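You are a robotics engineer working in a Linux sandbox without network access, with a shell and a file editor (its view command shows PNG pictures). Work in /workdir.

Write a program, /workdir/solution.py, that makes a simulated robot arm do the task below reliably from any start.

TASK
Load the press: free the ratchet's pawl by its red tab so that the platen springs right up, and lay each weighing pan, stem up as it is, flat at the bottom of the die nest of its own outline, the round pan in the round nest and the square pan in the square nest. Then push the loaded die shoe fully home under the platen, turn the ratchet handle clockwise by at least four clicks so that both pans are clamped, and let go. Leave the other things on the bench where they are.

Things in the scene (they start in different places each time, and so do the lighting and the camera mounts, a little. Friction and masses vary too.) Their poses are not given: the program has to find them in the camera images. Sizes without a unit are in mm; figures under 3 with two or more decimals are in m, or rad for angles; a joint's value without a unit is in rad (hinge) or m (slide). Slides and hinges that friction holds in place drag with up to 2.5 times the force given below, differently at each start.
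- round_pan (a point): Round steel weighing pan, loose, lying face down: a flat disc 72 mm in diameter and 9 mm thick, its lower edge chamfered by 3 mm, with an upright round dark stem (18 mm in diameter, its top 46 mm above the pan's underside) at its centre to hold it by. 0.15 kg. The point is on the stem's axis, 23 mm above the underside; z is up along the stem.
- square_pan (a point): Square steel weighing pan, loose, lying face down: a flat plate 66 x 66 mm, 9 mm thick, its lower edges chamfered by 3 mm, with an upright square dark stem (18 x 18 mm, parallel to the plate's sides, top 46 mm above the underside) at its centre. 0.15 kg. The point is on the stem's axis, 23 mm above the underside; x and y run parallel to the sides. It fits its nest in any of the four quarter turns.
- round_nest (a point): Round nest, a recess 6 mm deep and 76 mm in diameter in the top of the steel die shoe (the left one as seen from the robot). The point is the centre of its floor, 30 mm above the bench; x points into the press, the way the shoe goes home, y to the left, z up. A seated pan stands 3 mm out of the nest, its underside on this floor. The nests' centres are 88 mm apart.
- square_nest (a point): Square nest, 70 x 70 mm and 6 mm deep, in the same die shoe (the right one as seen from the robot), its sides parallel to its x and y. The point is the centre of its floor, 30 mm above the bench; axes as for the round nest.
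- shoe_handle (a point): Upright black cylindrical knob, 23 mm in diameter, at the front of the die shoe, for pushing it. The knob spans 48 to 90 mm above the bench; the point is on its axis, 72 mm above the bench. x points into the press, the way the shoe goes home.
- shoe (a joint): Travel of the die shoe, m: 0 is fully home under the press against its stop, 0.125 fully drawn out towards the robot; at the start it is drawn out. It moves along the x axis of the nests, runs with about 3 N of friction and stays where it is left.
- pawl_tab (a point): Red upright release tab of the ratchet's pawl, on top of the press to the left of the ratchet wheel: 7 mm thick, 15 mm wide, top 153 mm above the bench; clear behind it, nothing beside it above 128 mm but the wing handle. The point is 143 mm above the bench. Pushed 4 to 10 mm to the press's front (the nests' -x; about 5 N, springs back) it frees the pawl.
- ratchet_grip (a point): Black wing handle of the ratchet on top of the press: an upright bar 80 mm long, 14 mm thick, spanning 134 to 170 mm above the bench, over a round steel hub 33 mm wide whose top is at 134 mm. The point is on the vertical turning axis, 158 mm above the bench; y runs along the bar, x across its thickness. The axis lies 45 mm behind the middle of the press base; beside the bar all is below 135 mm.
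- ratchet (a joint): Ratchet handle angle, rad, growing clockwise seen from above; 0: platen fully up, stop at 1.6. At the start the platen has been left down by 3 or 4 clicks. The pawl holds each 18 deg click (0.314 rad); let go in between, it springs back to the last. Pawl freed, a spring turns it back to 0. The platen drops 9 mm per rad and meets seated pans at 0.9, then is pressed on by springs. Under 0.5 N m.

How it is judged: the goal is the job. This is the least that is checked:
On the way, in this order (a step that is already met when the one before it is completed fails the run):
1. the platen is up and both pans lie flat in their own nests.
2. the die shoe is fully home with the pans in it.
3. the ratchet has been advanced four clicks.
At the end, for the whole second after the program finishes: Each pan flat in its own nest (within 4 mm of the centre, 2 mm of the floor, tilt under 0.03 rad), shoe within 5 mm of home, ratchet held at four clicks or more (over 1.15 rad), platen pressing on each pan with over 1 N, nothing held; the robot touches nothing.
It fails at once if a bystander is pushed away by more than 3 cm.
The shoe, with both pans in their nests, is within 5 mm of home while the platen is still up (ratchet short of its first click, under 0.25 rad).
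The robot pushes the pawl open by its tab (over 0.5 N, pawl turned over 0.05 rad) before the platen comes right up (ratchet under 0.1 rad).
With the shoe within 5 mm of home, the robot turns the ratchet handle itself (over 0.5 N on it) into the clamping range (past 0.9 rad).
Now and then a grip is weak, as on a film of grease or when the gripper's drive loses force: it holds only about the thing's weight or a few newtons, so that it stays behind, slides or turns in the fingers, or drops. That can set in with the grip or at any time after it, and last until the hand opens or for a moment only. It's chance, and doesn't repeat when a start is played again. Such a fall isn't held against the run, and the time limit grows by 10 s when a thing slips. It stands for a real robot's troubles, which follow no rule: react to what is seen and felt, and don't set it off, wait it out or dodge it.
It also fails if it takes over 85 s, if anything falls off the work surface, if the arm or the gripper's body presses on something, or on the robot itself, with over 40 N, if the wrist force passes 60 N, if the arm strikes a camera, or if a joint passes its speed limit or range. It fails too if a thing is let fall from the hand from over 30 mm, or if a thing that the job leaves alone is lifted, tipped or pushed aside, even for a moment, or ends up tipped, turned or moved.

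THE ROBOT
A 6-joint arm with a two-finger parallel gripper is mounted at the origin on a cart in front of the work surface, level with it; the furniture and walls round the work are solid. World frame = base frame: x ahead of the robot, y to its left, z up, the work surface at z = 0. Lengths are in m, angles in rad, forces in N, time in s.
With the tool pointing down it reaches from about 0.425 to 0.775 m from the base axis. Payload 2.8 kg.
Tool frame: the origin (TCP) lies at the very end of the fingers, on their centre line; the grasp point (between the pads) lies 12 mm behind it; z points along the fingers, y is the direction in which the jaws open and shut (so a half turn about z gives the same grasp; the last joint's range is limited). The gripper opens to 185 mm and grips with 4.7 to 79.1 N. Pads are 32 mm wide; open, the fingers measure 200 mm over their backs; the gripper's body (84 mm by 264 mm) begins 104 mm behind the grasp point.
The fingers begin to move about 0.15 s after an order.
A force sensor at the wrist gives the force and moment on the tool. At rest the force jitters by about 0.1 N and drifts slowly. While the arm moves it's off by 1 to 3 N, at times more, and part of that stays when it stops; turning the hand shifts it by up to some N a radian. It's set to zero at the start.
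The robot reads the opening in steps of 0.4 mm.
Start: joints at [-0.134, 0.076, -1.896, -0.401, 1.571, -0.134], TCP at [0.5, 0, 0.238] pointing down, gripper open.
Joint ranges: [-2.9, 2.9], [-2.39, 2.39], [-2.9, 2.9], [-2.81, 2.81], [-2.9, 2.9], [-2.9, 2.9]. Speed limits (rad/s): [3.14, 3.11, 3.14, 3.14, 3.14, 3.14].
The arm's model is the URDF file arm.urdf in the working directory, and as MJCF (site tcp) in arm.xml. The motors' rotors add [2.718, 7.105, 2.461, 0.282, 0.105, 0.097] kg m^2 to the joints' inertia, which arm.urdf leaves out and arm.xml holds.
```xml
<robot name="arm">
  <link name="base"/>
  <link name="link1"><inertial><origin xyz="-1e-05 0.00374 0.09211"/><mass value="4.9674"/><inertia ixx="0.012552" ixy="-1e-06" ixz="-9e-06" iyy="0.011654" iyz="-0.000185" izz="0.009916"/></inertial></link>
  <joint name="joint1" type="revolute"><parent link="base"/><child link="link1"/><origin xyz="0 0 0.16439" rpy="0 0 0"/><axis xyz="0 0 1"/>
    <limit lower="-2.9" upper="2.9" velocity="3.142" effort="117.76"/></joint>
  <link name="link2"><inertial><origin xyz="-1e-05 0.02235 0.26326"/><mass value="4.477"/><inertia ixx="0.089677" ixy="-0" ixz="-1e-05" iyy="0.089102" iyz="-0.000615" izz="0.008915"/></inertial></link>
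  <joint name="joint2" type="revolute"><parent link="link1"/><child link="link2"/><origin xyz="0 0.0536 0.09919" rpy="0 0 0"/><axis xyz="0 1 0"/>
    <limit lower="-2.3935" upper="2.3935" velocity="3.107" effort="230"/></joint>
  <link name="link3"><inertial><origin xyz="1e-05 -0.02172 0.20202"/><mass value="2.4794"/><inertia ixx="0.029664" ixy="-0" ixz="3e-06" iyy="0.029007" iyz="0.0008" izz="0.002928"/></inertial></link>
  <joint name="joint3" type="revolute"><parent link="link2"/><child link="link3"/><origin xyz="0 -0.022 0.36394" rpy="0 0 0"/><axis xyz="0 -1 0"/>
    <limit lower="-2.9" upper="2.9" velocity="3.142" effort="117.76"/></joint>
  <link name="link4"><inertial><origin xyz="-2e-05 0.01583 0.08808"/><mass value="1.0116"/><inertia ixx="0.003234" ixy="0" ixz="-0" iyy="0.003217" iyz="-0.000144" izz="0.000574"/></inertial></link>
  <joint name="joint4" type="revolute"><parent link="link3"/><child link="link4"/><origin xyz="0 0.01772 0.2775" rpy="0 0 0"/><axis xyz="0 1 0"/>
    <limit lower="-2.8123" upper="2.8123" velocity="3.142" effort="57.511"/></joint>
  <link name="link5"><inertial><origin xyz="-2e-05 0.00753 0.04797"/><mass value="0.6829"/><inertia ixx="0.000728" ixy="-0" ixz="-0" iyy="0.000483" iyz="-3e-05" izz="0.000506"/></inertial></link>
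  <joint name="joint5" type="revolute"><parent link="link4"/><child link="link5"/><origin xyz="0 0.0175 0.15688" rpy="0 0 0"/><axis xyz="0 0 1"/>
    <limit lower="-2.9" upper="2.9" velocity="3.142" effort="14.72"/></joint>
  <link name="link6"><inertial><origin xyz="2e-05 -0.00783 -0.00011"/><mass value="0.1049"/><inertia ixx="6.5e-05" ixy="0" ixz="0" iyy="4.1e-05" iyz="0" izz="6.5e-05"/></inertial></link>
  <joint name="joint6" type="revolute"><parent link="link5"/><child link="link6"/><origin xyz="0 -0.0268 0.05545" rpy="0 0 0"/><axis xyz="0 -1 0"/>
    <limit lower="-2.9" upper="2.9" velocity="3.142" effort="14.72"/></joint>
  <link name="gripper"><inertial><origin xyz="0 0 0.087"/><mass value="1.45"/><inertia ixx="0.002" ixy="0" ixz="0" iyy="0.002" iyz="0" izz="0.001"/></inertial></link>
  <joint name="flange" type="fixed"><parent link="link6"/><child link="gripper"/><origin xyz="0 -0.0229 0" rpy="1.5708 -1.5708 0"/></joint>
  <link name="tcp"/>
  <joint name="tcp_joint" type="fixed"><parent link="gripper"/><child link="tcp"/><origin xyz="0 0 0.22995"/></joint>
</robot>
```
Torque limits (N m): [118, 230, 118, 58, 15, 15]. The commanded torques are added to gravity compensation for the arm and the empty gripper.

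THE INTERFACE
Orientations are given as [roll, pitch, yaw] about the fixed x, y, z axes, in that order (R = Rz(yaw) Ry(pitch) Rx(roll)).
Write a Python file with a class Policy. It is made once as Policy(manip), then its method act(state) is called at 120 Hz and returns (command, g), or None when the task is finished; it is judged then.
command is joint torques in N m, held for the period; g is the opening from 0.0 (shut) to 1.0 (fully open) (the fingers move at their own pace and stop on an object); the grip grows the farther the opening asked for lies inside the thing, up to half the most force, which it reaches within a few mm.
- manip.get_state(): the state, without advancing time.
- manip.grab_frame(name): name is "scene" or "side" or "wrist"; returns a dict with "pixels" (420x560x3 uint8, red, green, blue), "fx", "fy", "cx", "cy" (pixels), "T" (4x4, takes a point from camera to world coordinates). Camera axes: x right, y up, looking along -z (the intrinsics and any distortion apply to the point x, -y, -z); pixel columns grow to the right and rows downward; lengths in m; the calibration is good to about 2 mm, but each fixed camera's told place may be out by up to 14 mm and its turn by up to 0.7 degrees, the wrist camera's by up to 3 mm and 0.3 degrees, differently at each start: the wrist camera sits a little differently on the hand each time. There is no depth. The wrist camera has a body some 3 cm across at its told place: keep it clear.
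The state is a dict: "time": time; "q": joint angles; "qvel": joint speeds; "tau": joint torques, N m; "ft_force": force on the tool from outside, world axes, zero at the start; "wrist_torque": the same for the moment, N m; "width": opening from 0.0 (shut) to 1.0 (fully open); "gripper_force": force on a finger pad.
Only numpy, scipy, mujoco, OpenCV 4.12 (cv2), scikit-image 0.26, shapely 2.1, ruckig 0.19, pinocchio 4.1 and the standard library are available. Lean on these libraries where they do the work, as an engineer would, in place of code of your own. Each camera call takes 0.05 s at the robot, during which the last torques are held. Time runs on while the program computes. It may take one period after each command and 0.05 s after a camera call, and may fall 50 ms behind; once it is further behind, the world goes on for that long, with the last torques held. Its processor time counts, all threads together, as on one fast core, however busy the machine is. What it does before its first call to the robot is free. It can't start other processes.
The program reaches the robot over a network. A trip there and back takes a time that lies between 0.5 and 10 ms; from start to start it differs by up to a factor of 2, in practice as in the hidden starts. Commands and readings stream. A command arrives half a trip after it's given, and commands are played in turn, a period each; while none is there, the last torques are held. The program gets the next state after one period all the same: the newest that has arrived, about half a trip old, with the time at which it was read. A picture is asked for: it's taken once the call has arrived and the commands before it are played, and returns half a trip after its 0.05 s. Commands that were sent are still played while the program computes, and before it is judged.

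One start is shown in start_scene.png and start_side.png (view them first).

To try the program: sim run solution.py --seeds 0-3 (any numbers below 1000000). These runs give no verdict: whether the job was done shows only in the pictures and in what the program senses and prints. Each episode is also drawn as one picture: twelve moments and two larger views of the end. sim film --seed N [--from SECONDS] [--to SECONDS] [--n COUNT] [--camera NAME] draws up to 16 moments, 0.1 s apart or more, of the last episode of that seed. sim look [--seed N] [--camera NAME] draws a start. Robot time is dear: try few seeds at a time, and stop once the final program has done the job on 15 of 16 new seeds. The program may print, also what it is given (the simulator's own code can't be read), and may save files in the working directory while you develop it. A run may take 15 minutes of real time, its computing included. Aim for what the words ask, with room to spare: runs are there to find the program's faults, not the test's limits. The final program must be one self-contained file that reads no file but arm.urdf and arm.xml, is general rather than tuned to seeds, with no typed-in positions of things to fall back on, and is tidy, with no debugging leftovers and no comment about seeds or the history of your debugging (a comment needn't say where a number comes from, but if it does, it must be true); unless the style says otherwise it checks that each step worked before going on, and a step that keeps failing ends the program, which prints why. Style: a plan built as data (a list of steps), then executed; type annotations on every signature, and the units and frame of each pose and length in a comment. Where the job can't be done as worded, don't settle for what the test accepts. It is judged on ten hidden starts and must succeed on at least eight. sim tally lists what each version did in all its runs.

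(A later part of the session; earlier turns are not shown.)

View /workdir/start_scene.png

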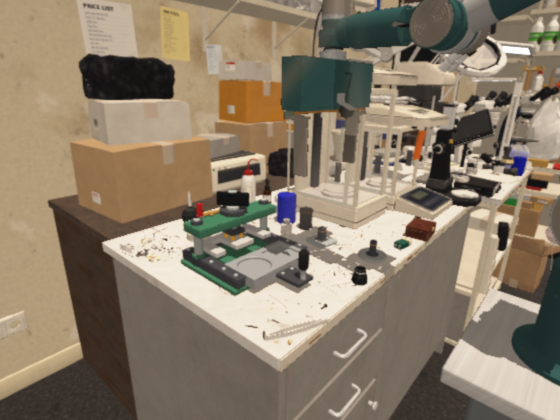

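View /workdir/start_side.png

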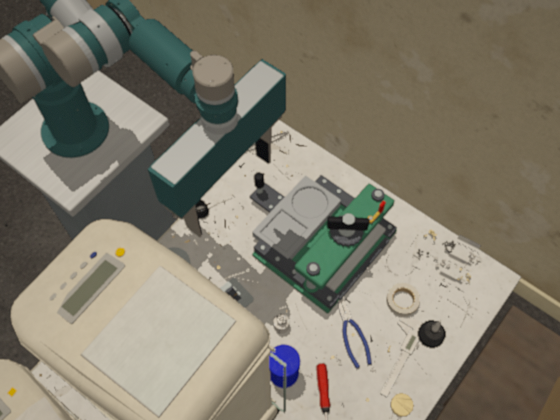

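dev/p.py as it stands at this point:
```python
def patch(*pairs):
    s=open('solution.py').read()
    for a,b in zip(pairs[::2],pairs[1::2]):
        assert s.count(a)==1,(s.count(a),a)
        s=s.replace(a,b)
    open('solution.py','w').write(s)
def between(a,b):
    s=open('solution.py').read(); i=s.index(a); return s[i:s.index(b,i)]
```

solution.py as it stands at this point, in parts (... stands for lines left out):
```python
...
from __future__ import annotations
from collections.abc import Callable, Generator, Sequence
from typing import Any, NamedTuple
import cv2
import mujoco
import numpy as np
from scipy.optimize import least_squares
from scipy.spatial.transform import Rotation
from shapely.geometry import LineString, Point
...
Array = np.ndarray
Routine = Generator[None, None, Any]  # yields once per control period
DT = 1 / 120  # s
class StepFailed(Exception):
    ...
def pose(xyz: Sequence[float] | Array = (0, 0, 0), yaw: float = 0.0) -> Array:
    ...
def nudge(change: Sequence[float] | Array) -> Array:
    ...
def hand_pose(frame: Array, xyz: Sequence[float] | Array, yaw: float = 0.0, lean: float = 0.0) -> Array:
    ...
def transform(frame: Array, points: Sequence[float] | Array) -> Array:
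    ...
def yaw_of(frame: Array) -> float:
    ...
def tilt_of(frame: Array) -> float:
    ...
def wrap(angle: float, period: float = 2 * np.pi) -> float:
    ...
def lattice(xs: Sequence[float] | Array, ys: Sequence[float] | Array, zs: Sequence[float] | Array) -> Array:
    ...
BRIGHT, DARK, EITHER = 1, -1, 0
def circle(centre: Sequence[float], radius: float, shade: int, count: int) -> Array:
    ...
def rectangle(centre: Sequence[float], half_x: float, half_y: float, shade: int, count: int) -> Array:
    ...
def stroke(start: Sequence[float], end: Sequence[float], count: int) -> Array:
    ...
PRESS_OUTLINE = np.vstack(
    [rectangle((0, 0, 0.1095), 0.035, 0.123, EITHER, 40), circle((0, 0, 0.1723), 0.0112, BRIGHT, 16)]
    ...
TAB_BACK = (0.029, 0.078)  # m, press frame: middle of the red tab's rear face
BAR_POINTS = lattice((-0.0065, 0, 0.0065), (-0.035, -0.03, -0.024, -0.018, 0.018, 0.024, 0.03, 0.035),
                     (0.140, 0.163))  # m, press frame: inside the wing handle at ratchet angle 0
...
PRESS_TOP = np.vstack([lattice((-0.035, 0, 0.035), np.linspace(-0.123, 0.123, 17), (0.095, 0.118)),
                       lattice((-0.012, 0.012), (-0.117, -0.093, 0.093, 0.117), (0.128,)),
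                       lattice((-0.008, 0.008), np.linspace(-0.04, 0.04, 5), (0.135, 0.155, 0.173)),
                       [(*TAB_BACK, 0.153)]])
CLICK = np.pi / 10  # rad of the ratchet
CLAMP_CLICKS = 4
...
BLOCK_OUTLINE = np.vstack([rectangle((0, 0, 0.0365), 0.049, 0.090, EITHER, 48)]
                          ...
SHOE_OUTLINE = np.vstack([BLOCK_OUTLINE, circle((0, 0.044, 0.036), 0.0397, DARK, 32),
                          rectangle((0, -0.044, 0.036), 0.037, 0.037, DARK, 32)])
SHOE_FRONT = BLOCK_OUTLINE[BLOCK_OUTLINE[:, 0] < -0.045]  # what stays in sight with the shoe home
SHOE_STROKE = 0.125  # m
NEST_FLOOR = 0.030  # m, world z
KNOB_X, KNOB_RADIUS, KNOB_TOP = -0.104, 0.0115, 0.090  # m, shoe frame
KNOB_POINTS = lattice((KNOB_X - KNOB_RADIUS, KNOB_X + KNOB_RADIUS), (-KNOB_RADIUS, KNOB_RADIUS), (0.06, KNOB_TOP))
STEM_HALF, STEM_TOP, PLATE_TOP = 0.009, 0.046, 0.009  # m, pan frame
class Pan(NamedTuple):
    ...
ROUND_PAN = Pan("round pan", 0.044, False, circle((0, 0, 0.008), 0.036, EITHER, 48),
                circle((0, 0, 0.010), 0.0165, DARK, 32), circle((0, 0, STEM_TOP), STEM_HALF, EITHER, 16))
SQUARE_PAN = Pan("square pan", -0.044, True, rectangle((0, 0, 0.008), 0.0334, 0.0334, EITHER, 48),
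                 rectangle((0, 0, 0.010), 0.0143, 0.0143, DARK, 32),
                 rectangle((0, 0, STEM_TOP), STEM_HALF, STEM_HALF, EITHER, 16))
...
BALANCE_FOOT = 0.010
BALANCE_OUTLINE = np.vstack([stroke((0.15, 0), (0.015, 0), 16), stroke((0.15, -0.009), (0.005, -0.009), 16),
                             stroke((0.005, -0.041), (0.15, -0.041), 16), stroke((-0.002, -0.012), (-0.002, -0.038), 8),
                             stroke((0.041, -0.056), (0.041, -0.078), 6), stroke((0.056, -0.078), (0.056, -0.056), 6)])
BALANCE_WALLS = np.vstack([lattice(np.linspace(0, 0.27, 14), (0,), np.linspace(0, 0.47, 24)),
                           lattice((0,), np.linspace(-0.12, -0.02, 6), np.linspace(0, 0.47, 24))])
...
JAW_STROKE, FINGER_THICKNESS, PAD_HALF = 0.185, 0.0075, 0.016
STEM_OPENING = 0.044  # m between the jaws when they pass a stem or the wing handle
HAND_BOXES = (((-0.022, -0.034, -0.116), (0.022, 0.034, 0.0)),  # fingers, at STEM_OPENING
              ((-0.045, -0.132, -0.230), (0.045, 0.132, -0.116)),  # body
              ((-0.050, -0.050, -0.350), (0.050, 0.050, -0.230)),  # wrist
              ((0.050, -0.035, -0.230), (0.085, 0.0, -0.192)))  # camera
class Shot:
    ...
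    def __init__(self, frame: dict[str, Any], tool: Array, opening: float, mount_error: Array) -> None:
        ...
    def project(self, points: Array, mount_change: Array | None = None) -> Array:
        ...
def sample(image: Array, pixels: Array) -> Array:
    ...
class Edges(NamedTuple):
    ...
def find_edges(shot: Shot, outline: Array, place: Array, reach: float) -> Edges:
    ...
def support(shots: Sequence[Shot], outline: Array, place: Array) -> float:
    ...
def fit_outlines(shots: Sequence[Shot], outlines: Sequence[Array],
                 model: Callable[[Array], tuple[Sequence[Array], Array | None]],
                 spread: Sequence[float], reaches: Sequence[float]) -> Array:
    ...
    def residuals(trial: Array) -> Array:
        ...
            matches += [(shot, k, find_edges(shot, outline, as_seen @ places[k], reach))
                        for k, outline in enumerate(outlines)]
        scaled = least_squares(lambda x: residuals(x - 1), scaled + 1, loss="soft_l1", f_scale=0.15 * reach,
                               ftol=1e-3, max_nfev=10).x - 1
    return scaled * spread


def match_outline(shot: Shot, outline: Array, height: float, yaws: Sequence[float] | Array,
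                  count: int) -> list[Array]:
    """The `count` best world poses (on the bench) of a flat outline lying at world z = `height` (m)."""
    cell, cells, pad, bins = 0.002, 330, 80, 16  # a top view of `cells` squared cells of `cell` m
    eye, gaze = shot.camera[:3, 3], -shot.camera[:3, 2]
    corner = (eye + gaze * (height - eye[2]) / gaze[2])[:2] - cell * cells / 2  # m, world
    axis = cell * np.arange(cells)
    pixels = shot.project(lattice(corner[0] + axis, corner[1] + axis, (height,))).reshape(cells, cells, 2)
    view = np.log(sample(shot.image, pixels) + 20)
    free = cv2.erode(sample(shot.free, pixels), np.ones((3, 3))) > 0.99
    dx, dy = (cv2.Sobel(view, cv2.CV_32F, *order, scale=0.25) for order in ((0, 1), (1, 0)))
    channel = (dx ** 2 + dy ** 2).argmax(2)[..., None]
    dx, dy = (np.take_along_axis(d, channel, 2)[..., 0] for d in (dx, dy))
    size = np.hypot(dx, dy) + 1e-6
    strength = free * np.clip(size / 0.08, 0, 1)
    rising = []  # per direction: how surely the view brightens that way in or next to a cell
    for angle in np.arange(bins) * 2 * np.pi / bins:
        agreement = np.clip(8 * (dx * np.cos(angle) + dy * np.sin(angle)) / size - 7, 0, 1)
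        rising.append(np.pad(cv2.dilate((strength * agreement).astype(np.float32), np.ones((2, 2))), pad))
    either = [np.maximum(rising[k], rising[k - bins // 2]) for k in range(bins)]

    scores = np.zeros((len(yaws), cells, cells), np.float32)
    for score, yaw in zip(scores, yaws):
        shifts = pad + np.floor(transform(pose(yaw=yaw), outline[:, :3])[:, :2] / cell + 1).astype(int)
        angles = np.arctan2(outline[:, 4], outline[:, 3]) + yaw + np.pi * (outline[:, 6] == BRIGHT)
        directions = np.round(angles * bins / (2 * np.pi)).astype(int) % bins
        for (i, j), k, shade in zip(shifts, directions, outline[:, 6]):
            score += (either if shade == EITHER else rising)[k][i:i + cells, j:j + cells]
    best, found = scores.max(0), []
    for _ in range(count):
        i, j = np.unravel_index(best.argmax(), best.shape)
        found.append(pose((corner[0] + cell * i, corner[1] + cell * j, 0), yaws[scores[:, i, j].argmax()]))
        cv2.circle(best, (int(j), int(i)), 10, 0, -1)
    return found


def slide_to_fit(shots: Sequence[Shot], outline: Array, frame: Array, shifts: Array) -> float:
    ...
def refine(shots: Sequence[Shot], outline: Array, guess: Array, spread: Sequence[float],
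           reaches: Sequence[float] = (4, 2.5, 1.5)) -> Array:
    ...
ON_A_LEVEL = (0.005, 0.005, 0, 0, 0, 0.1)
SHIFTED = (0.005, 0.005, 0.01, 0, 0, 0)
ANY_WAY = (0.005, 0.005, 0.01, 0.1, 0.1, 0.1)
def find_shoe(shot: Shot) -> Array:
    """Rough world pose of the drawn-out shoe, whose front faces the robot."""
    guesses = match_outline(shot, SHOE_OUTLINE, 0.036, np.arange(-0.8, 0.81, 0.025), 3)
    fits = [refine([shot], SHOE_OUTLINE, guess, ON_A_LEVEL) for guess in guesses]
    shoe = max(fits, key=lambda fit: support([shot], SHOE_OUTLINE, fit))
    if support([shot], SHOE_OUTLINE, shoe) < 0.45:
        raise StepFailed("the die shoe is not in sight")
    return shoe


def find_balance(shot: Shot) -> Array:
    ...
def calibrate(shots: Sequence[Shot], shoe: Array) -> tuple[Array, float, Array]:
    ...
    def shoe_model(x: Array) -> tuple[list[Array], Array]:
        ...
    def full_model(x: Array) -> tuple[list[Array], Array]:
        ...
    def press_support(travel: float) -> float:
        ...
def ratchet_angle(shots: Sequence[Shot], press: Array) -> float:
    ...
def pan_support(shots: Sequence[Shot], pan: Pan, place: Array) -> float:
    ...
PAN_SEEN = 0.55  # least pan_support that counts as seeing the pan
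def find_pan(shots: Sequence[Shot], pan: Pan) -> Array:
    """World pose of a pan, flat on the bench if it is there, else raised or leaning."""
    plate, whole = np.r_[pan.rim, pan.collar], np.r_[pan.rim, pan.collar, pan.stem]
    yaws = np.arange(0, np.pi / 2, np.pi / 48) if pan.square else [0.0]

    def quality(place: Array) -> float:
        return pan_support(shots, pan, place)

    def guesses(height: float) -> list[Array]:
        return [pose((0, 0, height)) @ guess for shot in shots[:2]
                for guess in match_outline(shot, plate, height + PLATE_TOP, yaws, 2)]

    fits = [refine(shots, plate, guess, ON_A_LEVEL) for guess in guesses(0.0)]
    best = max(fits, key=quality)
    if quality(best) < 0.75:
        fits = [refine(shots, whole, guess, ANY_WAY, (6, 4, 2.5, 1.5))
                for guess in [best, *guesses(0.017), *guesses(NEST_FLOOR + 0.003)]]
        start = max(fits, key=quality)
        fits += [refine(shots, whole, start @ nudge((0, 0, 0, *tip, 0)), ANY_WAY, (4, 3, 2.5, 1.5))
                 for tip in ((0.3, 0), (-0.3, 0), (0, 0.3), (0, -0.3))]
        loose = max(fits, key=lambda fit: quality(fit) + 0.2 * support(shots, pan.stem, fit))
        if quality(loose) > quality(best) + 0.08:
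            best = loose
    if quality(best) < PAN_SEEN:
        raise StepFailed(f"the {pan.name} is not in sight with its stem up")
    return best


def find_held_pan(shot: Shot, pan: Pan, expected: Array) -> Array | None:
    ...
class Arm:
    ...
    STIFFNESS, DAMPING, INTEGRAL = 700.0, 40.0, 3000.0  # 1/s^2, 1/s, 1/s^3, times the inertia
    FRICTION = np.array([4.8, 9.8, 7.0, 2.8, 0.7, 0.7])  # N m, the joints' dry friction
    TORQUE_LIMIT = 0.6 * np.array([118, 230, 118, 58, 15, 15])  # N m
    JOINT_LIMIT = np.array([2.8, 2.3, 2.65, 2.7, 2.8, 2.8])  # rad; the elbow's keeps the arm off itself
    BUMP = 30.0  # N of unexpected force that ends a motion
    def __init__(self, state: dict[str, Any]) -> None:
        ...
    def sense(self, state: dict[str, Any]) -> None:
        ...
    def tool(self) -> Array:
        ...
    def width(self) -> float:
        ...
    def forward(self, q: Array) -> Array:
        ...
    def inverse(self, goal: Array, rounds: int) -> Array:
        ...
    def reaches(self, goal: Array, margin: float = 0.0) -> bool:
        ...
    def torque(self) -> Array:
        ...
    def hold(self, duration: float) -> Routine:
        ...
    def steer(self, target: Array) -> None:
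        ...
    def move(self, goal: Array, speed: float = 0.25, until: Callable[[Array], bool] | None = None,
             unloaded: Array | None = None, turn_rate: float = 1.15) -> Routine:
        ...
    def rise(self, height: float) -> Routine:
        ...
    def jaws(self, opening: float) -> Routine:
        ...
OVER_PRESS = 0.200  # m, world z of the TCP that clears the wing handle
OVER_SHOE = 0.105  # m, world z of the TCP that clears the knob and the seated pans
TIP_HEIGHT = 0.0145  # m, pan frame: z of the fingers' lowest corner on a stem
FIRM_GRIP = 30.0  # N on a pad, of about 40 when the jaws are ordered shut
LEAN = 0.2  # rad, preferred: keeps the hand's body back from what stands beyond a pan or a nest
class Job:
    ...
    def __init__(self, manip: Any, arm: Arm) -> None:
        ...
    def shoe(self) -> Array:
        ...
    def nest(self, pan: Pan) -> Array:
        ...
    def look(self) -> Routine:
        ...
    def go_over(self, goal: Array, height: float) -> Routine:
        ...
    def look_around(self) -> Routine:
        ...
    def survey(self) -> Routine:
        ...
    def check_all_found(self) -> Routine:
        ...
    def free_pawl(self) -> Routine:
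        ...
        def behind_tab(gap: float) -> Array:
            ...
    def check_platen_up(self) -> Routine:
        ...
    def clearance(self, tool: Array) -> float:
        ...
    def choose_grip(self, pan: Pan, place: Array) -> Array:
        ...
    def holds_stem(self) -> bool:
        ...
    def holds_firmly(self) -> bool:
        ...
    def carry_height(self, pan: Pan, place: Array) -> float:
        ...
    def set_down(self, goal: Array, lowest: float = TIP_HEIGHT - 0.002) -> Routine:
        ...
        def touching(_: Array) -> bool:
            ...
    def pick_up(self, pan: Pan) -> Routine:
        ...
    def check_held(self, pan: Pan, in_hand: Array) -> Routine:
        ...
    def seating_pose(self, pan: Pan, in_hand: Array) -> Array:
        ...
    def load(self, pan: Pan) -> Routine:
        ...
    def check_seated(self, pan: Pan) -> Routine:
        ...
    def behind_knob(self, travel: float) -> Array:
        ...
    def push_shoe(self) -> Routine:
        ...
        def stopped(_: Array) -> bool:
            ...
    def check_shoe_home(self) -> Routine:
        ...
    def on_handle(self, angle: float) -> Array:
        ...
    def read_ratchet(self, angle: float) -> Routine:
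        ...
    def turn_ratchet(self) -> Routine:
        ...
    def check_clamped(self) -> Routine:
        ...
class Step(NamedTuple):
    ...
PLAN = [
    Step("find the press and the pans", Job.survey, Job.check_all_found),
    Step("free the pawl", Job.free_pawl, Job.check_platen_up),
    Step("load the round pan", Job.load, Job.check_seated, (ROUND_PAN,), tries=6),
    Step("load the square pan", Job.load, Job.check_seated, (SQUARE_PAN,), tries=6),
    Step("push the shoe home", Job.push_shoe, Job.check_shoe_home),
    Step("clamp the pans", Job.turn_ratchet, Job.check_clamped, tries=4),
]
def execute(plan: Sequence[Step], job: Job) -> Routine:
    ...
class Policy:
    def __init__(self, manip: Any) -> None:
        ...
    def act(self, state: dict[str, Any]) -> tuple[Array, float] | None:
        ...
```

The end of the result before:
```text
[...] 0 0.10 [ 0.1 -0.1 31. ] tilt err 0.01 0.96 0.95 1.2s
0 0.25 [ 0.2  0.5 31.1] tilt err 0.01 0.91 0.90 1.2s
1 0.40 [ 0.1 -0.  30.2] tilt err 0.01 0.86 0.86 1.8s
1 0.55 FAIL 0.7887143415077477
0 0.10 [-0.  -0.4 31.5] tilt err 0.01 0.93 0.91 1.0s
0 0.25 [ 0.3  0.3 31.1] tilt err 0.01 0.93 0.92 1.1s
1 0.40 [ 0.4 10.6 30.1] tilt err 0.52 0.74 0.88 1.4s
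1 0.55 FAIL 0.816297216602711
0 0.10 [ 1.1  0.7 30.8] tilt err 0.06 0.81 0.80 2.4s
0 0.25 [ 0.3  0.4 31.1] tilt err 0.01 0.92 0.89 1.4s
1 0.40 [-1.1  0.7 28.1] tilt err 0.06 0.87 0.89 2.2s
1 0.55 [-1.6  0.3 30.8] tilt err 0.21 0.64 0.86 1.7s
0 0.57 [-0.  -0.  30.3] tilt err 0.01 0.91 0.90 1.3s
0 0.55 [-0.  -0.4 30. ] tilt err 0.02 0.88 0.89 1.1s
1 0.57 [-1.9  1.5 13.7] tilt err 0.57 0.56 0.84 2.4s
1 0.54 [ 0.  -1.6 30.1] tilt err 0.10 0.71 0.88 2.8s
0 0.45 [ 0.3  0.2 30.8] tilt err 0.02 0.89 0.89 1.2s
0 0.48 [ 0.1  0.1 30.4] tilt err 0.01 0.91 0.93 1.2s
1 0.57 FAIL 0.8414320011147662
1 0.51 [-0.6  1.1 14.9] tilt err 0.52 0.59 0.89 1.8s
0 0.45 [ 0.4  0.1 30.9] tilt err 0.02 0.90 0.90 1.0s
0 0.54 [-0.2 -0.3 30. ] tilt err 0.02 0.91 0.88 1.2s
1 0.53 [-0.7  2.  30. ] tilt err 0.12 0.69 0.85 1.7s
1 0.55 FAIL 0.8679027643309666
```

```bash
cd /workdir; set -e; PYTHONPATH=dev python - <<'E'
from p import *
patch(between('def match_outline','    cell, cells'),'''def match_outline(shot: Shot, outline: Array, height: float, turns: Sequence[Array], count: int) -> list[Array]:
    """The `count` best world poses (with z = 0) of a flat outline that lies at world z = `height` (m).

    `turns` are the orientations to try, as poses at the world's origin.
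    """
''',
between('    scores = np.zeros((len(yaws)','        directions ='),'''    scores = np.zeros((len(turns), cells, cells), np.float32)
    for score, turn in zip(scores, turns):
        shifts = pad + np.floor(transform(turn, outline[:, :3])[:, :2] / cell + 1).astype(int)
        normals = transform(turn, outline[:, 3:6])
        angles = np.arctan2(normals[:, 1], normals[:, 0]) + np.pi * (outline[:, 6] == BRIGHT)
''',
', 0), yaws[scores[:, i, j].argmax()]))',', 0)) @ turns[scores[:, i, j].argmax()])',
'0.036, np.arange(-0.8, 0.81, 0.025), 3)','0.036, [pose(yaw=yaw) for yaw in np.arange(-0.8, 0.81, 0.025)], 3)',
between('    yaws = np.arange(0, np.pi / 2','    if quality(best) < PAN_SEEN'),'''    level = [pose(yaw=yaw) for yaw in (np.arange(0, np.pi / 2, np.pi / 48) if pan.square else [0.0])]
    leaning = [nudge((0, 0, 0, tilt * np.cos(axis), tilt * np.sin(axis), 0)) @ turn
               for tilt in (0.4, 0.6) for axis in np.arange(6) * np.pi / 6 for turn in level[::2]]
    mirror = np.diag([1.0, 1, -1, 1])  # from above, a lean looks like its opposite

    def quality(place: Array) -> float:
        return pan_support(shots, pan, place)

    def level_guesses(height: float) -> list[Array]:
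        return [pose((0, 0, height)) @ guess for shot in shots
                for guess in match_outline(shot, plate, height + PLATE_TOP, level, 2)]

    def best_free_fit(guesses: Sequence[Array]) -> Array:
        fits = [refine(shots, whole, guess, ANY_WAY, (6, 3, 1.5)) for guess in guesses]
        return max([*guesses, *fits], key=lambda fit: quality(fit) + 0.3 * support(shots, pan.stem, fit))

    best = max((refine(shots, plate, guess, ON_A_LEVEL) for guess in level_guesses(0.0)), key=quality)
    if quality(best) < 0.75:
        loose = best_free_fit([best, best @ pose((0, 0, 0.012)), *level_guesses(NEST_FLOOR + 0.003)])
        if quality(loose) < 0.8:
            tilted = [pose((0, 0, 0.017)) @ side @ guess @ side for side in (np.eye(4), mirror)
                      for guess in match_outline(shots[0], plate, 0.017 + PLATE_TOP, leaning, 2)]
            loose = best_free_fit([loose, *tilted])
        loose = best_free_fit([loose @ nudge((0, 0, 0, *tip, 0))
                               for tip in ((0, 0), (0.2, 0), (-0.2, 0), (0, 0.2), (0, -0.2))])
        if quality(loose) > quality(best) + 0.08:
            best = loose
''')
E
OMP_NUM_THREADS=1 python dev/t4.py;  OMP_NUM_THREADS=1 python dev/t2.py | head -16
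```

```text
0 0.10 [-0.2 -0.1 31.2] tilt err 0.00 0.92 0.91 2.1s
0 0.25 [ 0.3  0.1 30.9] tilt err 0.01 0.91 0.90 0.7s
1 0.40 [ 0.   0.6 31. ] tilt err 0.01 0.89 0.89 10.6s
1 0.55 [ 0.5  0.3 30.8] tilt err 0.01 0.85 0.81 10.5s
0 0.10 [ 0.3  0.6 31.2] tilt err 0.03 0.87 0.87 0.9s
0 0.25 [ 0.2  0.2 30.9] tilt err 0.01 0.90 0.90 1.0s
1 0.40 [ 1.3  2.4 17.1] tilt err 0.40 0.56 0.89 5.7s
1 0.55 [-0.7 -0.7 29.5] tilt err 0.01 0.84 0.84 6.0s
0 0.10 [-0.1  0.  30.8] tilt err 0.01 0.90 0.88 0.8s
0 0.25 [ 0.4  0.2 31.1] tilt err 0.01 0.89 0.91 1.2s
1 0.40 [-0.2  0.1 29.9] tilt err 0.01 0.87 0.86 8.1s
1 0.55 [-0.5 -0.6 29.7] tilt err 0.00 0.86 0.83 9.5s
0 0.10 [ 0.  -0.1 31.1] tilt err 0.01 0.96 0.95 0.8s
0 0.25 [ 0.2  0.4 31.1] tilt err 0.01 0.92 0.90 0.8s
1 0.40 [ 0.7 10.6 29.9] tilt err 0.54 0.72 0.86 8.4s
1 0.55 [-0.9 -0.5 29.4] tilt err 0.01 0.84 0.79 4.9s
0 0.10 [ 0.1 -0.3 31.4] tilt err 0.01 0.93 0.91 0.9s
0 0.25 [ 0.4  0.3 31.1] tilt err 0.01 0.91 0.92 0.9s
1 0.40 [ 0.4 10.6 30.2] tilt err 0.52 0.74 0.88 5.9s
1 0.55 [ 0.3  0.3 30.8] tilt err 0.00 0.83 0.82 6.9s
0 0.10 [-0.   0.1 30.9] tilt err 0.00 0.82 0.80 0.8s
0 0.25 [ 0.2  0.4 31.1] tilt err 0.01 0.93 0.89 0.9s
1 0.40 [ 1.3  1.8 17.3] tilt err 0.40 0.58 0.89 8.0s
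1 0.55 [-0.6  0.1 29.8] tilt err 0.01 0.87 0.86 8.4s
0 0.57 [-0.1  0.1 30.4] tilt err 0.01 0.92 0.90 1.8s
0 0.55 [ 0.  -0.3 30. ] tilt err 0.01 0.90 0.89 1.4s
1 0.57 [-0.6 -0.8 29.3] tilt err 0.01 0.83 0.84 7.9s
1 0.54 [-0.  -0.8 29.5] tilt err 0.01 0.89 0.88 4.4s
0 0.45 [ 2.6  1.  29.4] tilt err 0.10 0.80 0.89 1.2s
0 0.48 [ 0.1  0.1 30.4] tilt err 0.01 0.93 0.93 1.5s
1 0.57 [ 0.5  0.2 30.7] tilt err 0.01 0.86 0.84 6.4s
1 0.51 [ 0.2  0.2 30.6] tilt err 0.01 0.94 0.89 6.7s
0 0.45 [11.   3.3 32. ] tilt err 0.51 0.62 0.90 1.1s
0 0.54 [-0.2  0.2 30.3] tilt err 0.02 0.91 0.88 1.2s
1 0.53 [-0.7 -0.1 29.7] tilt err 0.01 0.85 0.85 7.8s
1 0.55 [ 0.3  0.2 30.5] tilt err 0.01 0.84 0.87 6.6s
Traceback (most recent call last):
  File "/workdir/dev/t2.py", line 11, in <module>
    b=S.find_balance(s);shoe=S.find_shoe(s);print(i,b[:1,:2],shoe[:2,3],'%.2f %.2f'%(S.yaw_of(shoe),S.support([s],S.SHOE_OUTLINE,shoe)),end=' ')
  File "/workdir/solution.py", line 339, in find_balance
    (corner,) = match_outline(shot, BALANCE_OUTLINE, BALANCE_FOOT, [0.0], 1)
                ~~~~~~~~~~~~~^^^^^^^^^^^^^^^^^^^^^^^^^^^^^^^^^^^^^^^^^^^^^^^
  File "/workdir/solution.py", line 294, in match_outline
    shifts = pad + np.floor(transform(turn, outline[:, :3])[:, :2] / cell + 1).astype(int)
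                            ~~~~~~~~~^^^^^^^^^^^^^^^^^^^^^^
  File "/workdir/solution.py", line 62, in transform
    return np.asarray(points) @ frame[:3, :3].T + frame[:3, 3]
                                ~~~~~^^^^^^^^
TypeError: 'float' object is not subscriptable
```

```bash
cd /workdir; set -e; PYTHONPATH=dev python - <<'E'
from p import *
patch('BALANCE_FOOT, [0.0], 1)','BALANCE_FOOT, [np.eye(4)], 1)',
'''    scores = np.zeros((len(turns), cells, cells), np.float32)
    for score, turn in zip(scores, turns):
''','''    score, best, best_turn = np.zeros((3, cells, cells), np.uint16)
    for index, turn in enumerate(turns):
        score[:] = 0
''',
'''    best, found = scores.max(0), []
''','''        best_turn[score > best] = index
        np.maximum(best, score, out=best)
    found = []
''','turns[scores[:, i, j].argmax()]','turns[best_turn[i, j]]',
'(strength * agreement).astype(np.float32)','(255 * strength * agreement).astype(np.uint16)',
'''for side in (np.eye(4), mirror)
                      for guess in match_outline(shots[0], plate, 0.017 + PLATE_TOP, leaning, 2)]''','''for shot in shots
                      for guess in match_outline(shot, plate, 0.017 + PLATE_TOP, leaning, 2)
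                      for side in (np.eye(4), mirror)]''',
'((0, 0), (0.2, 0), (-0.2, 0), (0, 0.2), (0, -0.2))','((0, 0), (0.35, 0), (-0.35, 0), (0, 0.35), (0, -0.35))')
E
OMP_NUM_THREADS=1 python dev/t4.py;  OMP_NUM_THREADS=1 python dev/t2.py | cut -c1-150
```

```text
0 0.10 [-0.2 -0.1 31.2] tilt err 0.00 0.92 0.91 0.7s
0 0.25 [ 0.3  0.1 30.9] tilt err 0.01 0.91 0.90 0.7s
1 0.40 [ 0.   0.  30.3] tilt err 0.01 0.89 0.89 1.9s
1 0.55 [ 0.5  0.3 30.8] tilt err 0.01 0.85 0.81 1.7s
0 0.10 [ 0.3  0.6 31.2] tilt err 0.03 0.87 0.87 0.7s
0 0.25 [ 0.2  0.3 31.1] tilt err 0.01 0.89 0.90 0.8s
1 0.40 [ 0.5  0.3 31. ] tilt err 0.01 0.86 0.89 1.5s
1 0.55 [-0.7 -0.7 29.5] tilt err 0.01 0.84 0.84 1.8s
0 0.10 [ 0.9 -0.3 30.5] tilt err 0.04 0.88 0.88 0.7s
0 0.25 [ 0.4  0.1 31. ] tilt err 0.01 0.89 0.91 0.7s
1 0.40 [-0.1  0.  30. ] tilt err 0.01 0.87 0.86 2.0s
1 0.55 [ 0.4  0.5 30.9] tilt err 0.01 0.81 0.83 1.7s
0 0.10 [ 0.  -0.1 31.1] tilt err 0.01 0.96 0.95 0.6s
0 0.25 [ 0.2  0.4 31. ] tilt err 0.01 0.91 0.90 0.7s
1 0.40 [ 0.1 -0.2 29.9] tilt err 0.01 0.86 0.86 1.6s
1 0.55 [-0.2  0.1 30.3] tilt err 0.01 0.82 0.79 1.9s
0 0.10 [ 0.1 -0.3 31.4] tilt err 0.01 0.93 0.91 0.6s
0 0.25 [ 0.4  0.3 31.1] tilt err 0.01 0.91 0.92 0.8s
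1 0.40 [ 0.  -0.1 30. ] tilt err 0.01 0.88 0.88 1.8s
1 0.55 [-0.1  0.2 30.4] tilt err 0.01 0.83 0.82 1.7s
0 0.10 [-0.   0.1 30.9] tilt err 0.00 0.82 0.80 0.7s
0 0.25 [ 0.2  0.3 30.9] tilt err 0.01 0.92 0.89 0.8s
1 0.40 [ 0.3  0.2 30.8] tilt err 0.00 0.87 0.89 1.9s
1 0.55 [-0.6  0.1 29.8] tilt err 0.01 0.87 0.86 1.9s
0 0.57 [-0.1 -0.  30.3] tilt err 0.01 0.92 0.90 1.4s
0 0.55 [ 0.  -0.3 30. ] tilt err 0.01 0.90 0.89 1.4s
1 0.57 [ 1.1  0.8 31.4] tilt err 0.01 0.82 0.84 1.9s
1 0.54 [-0.  -0.8 29.5] tilt err 0.01 0.89 0.88 1.9s
0 0.45 [ 0.2  0.2 30.5] tilt err 0.01 0.90 0.89 1.2s
0 0.48 [-0.  -0.2 30.1] tilt err 0.01 0.91 0.93 1.2s
1 0.57 [ 0.5  0.2 30.7] tilt err 0.01 0.86 0.84 1.9s
1 0.51 [ 0.2  0.1 30.6] tilt err 0.01 0.93 0.89 1.6s
0 0.45 [ 0.3  0.1 30.6] tilt err 0.01 0.91 0.90 1.1s
0 0.54 [-0.1 -0.1 30.2] tilt err 0.02 0.92 0.88 1.1s
1 0.53 [-0.7 -0.1 29.6] tilt err 0.01 0.85 0.85 2.0s
1 0.55 [ 0.3  0.2 30.5] tilt err 0.01 0.84 0.87 1.9s
3 [[ 0.5206 -0.2166]] [0.5492 0.1515] -0.14 1.00 [ 0.5224 -0.0901  0.    ] 0.00 0.91 [ 0.4343 -0.1088  0.    ] 0.37 0.88 
6 [[ 0.5206 -0.2146]] [0.5412 0.1697] 0.14 0.91 [ 0.5497 -0.1092  0.    ] -0.00 0.91 [ 0.4248 -0.1066  0.    ] 1.26 0.84 
9 [[ 0.5186 -0.2186]] [0.5406 0.1485] -0.12 1.00 [ 0.4134 -0.1295  0.    ] -0.00 0.85 [ 0.5295 -0.1076  0.    ] 1.44 0.89 
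12 [[ 0.5226 -0.2166]] [0.53   0.1374] 0.02 0.95 [ 0.5495 -0.1071  0.    ] -0.00 0.89 [ 0.418  -0.0942  0.    ] 0.39 0.87 
15 [[ 0.5226 -0.2146]] [0.5604 0.1626] -0.12 0.97 [ 0.4203 -0.0841  0.    ] -0.02 0.92 [ 0.5487 -0.106   0.    ] 0.78 0.88 
18 [[ 0.5246 -0.2166]] [0.5631 0.1728] -0.07 0.97 [ 0.4174 -0.1464  0.    ] 0.06 0.93 [ 0.5381 -0.1077  0.    ] 0.65 0.82 
19 [[ 0.5206 -0.2186]] [0.5447 0.1471] -0.04 0.95 [ 0.5661 -0.1256  0.    ] 0.00 0.89 [ 0.4228 -0.0996  0.    ] 0.53 0.85 
20 [[ 0.5206 -0.2166]] [0.5578 0.1808] -0.08 0.98 [ 0.4375 -0.0901  0.    ] -0.00 0.90 [ 0.5373 -0.1142  0.    ] 0.01 0.86 
21 [[ 0.5206 -0.2166]] [0.5404 0.1737] 0.08 0.98 [ 0.5353 -0.1177  0.    ] 0.00 0.88 [ 0.4234 -0.1419  0.    ] 0.50 0.88 
22 [[ 0.5226 -0.2186]] [0.5572 0.1333] 0.08 0.98 [ 0.528  -0.1267  0.    ] 0.00 0.89 [ 0.4421 -0.1496  0.    ] 0.78 0.87 
23 [[ 0.5206 -0.2126]] [0.5608 0.1467] -0.10 0.93 [ 0.5396 -0.0988  0.    ] 0.02 0.94 [ 0.4382 -0.1146  0.    ] 0.53 0.85 
24 [[ 0.5186 -0.2186]] [0.5368 0.1593] -0.14 0.78 [ 0.5471 -0.0997  0.    ] -0.00 0.94 [ 0.4157 -0.0799  0.    ] 0.97 0.87 
25 [[ 0.5246 -0.2166]] [0.5354 0.186 ] -0.10 0.88 [ 0.5516 -0.1201  0.    ] -0.00 0.81 [ 0.4171 -0.082   0.    ] 1.44 0.86 
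26 [[ 0.5226 -0.2206]] [0.5606 0.1758] -0.07 0.97 [ 0.4141 -0.0841  0.    ] -0.00 0.93 [ 0.5651 -0.1246  0.    ] 0.51 0.86 
27 [[ 0.5226 -0.2166]] [0.5555 0.1369] 0.11 0.92 [ 0.5261 -0.099   0.    ] 0.00 0.85 [ 0.4343 -0.1146  0.    ] 1.41 0.72 
28 [[ 0.5206 -0.2146]] [0.5509 0.1842] -0.14 0.90 [ 0.4224 -0.1127  0.    ] -0.00 0.85 [ 0.565  -0.0998  0.    ] 0.81 0.79 
[ 0.5646 -0.119 ] True [ 0.0318  0.0072  0.0142  0.0626  0.0486 -2.018  -2.3013 -2.4926  0.2    -1.5067]
[ 0.5638 -0.1042] True [ 0.0078  0.0141  0.021   0.0584  0.0286 -1.9834 -2.0722 -2.4553  0.     -1.0433]
[ 0.5611 -0.1296] False [ 0.0305  0.0257  0.0064  0.0626  0.0404 -2.0676 -2.1742 -2.5011  0.2    -1.2815]
[[ 0.0078  0.0072  0.0064  0.0382  0.0175 -2.5999 -2.4327 -2.5629  0.     -2.1318]
 [ 0.0244  0.0228  0.0216  0.0577  0.0255 -2.5915 -2.2953 -2.5323  0.     -1.7683]
 [ 0.0548  0.0301  0.043   0.0626  0.0482 -2.4083 -2.163  -2.4557  0.2    -0.9056]
 [ 0.0905  0.0567  0.0622  0.0663  0.0642 -2.0109 -1.9818 -2.3773  0.3    -0.3572]
 [ 0.1052  0.0633  0.063   0.0663  0.0704 -1.8769 -1.814  -2.3177  0.55   -0.0471]]
```

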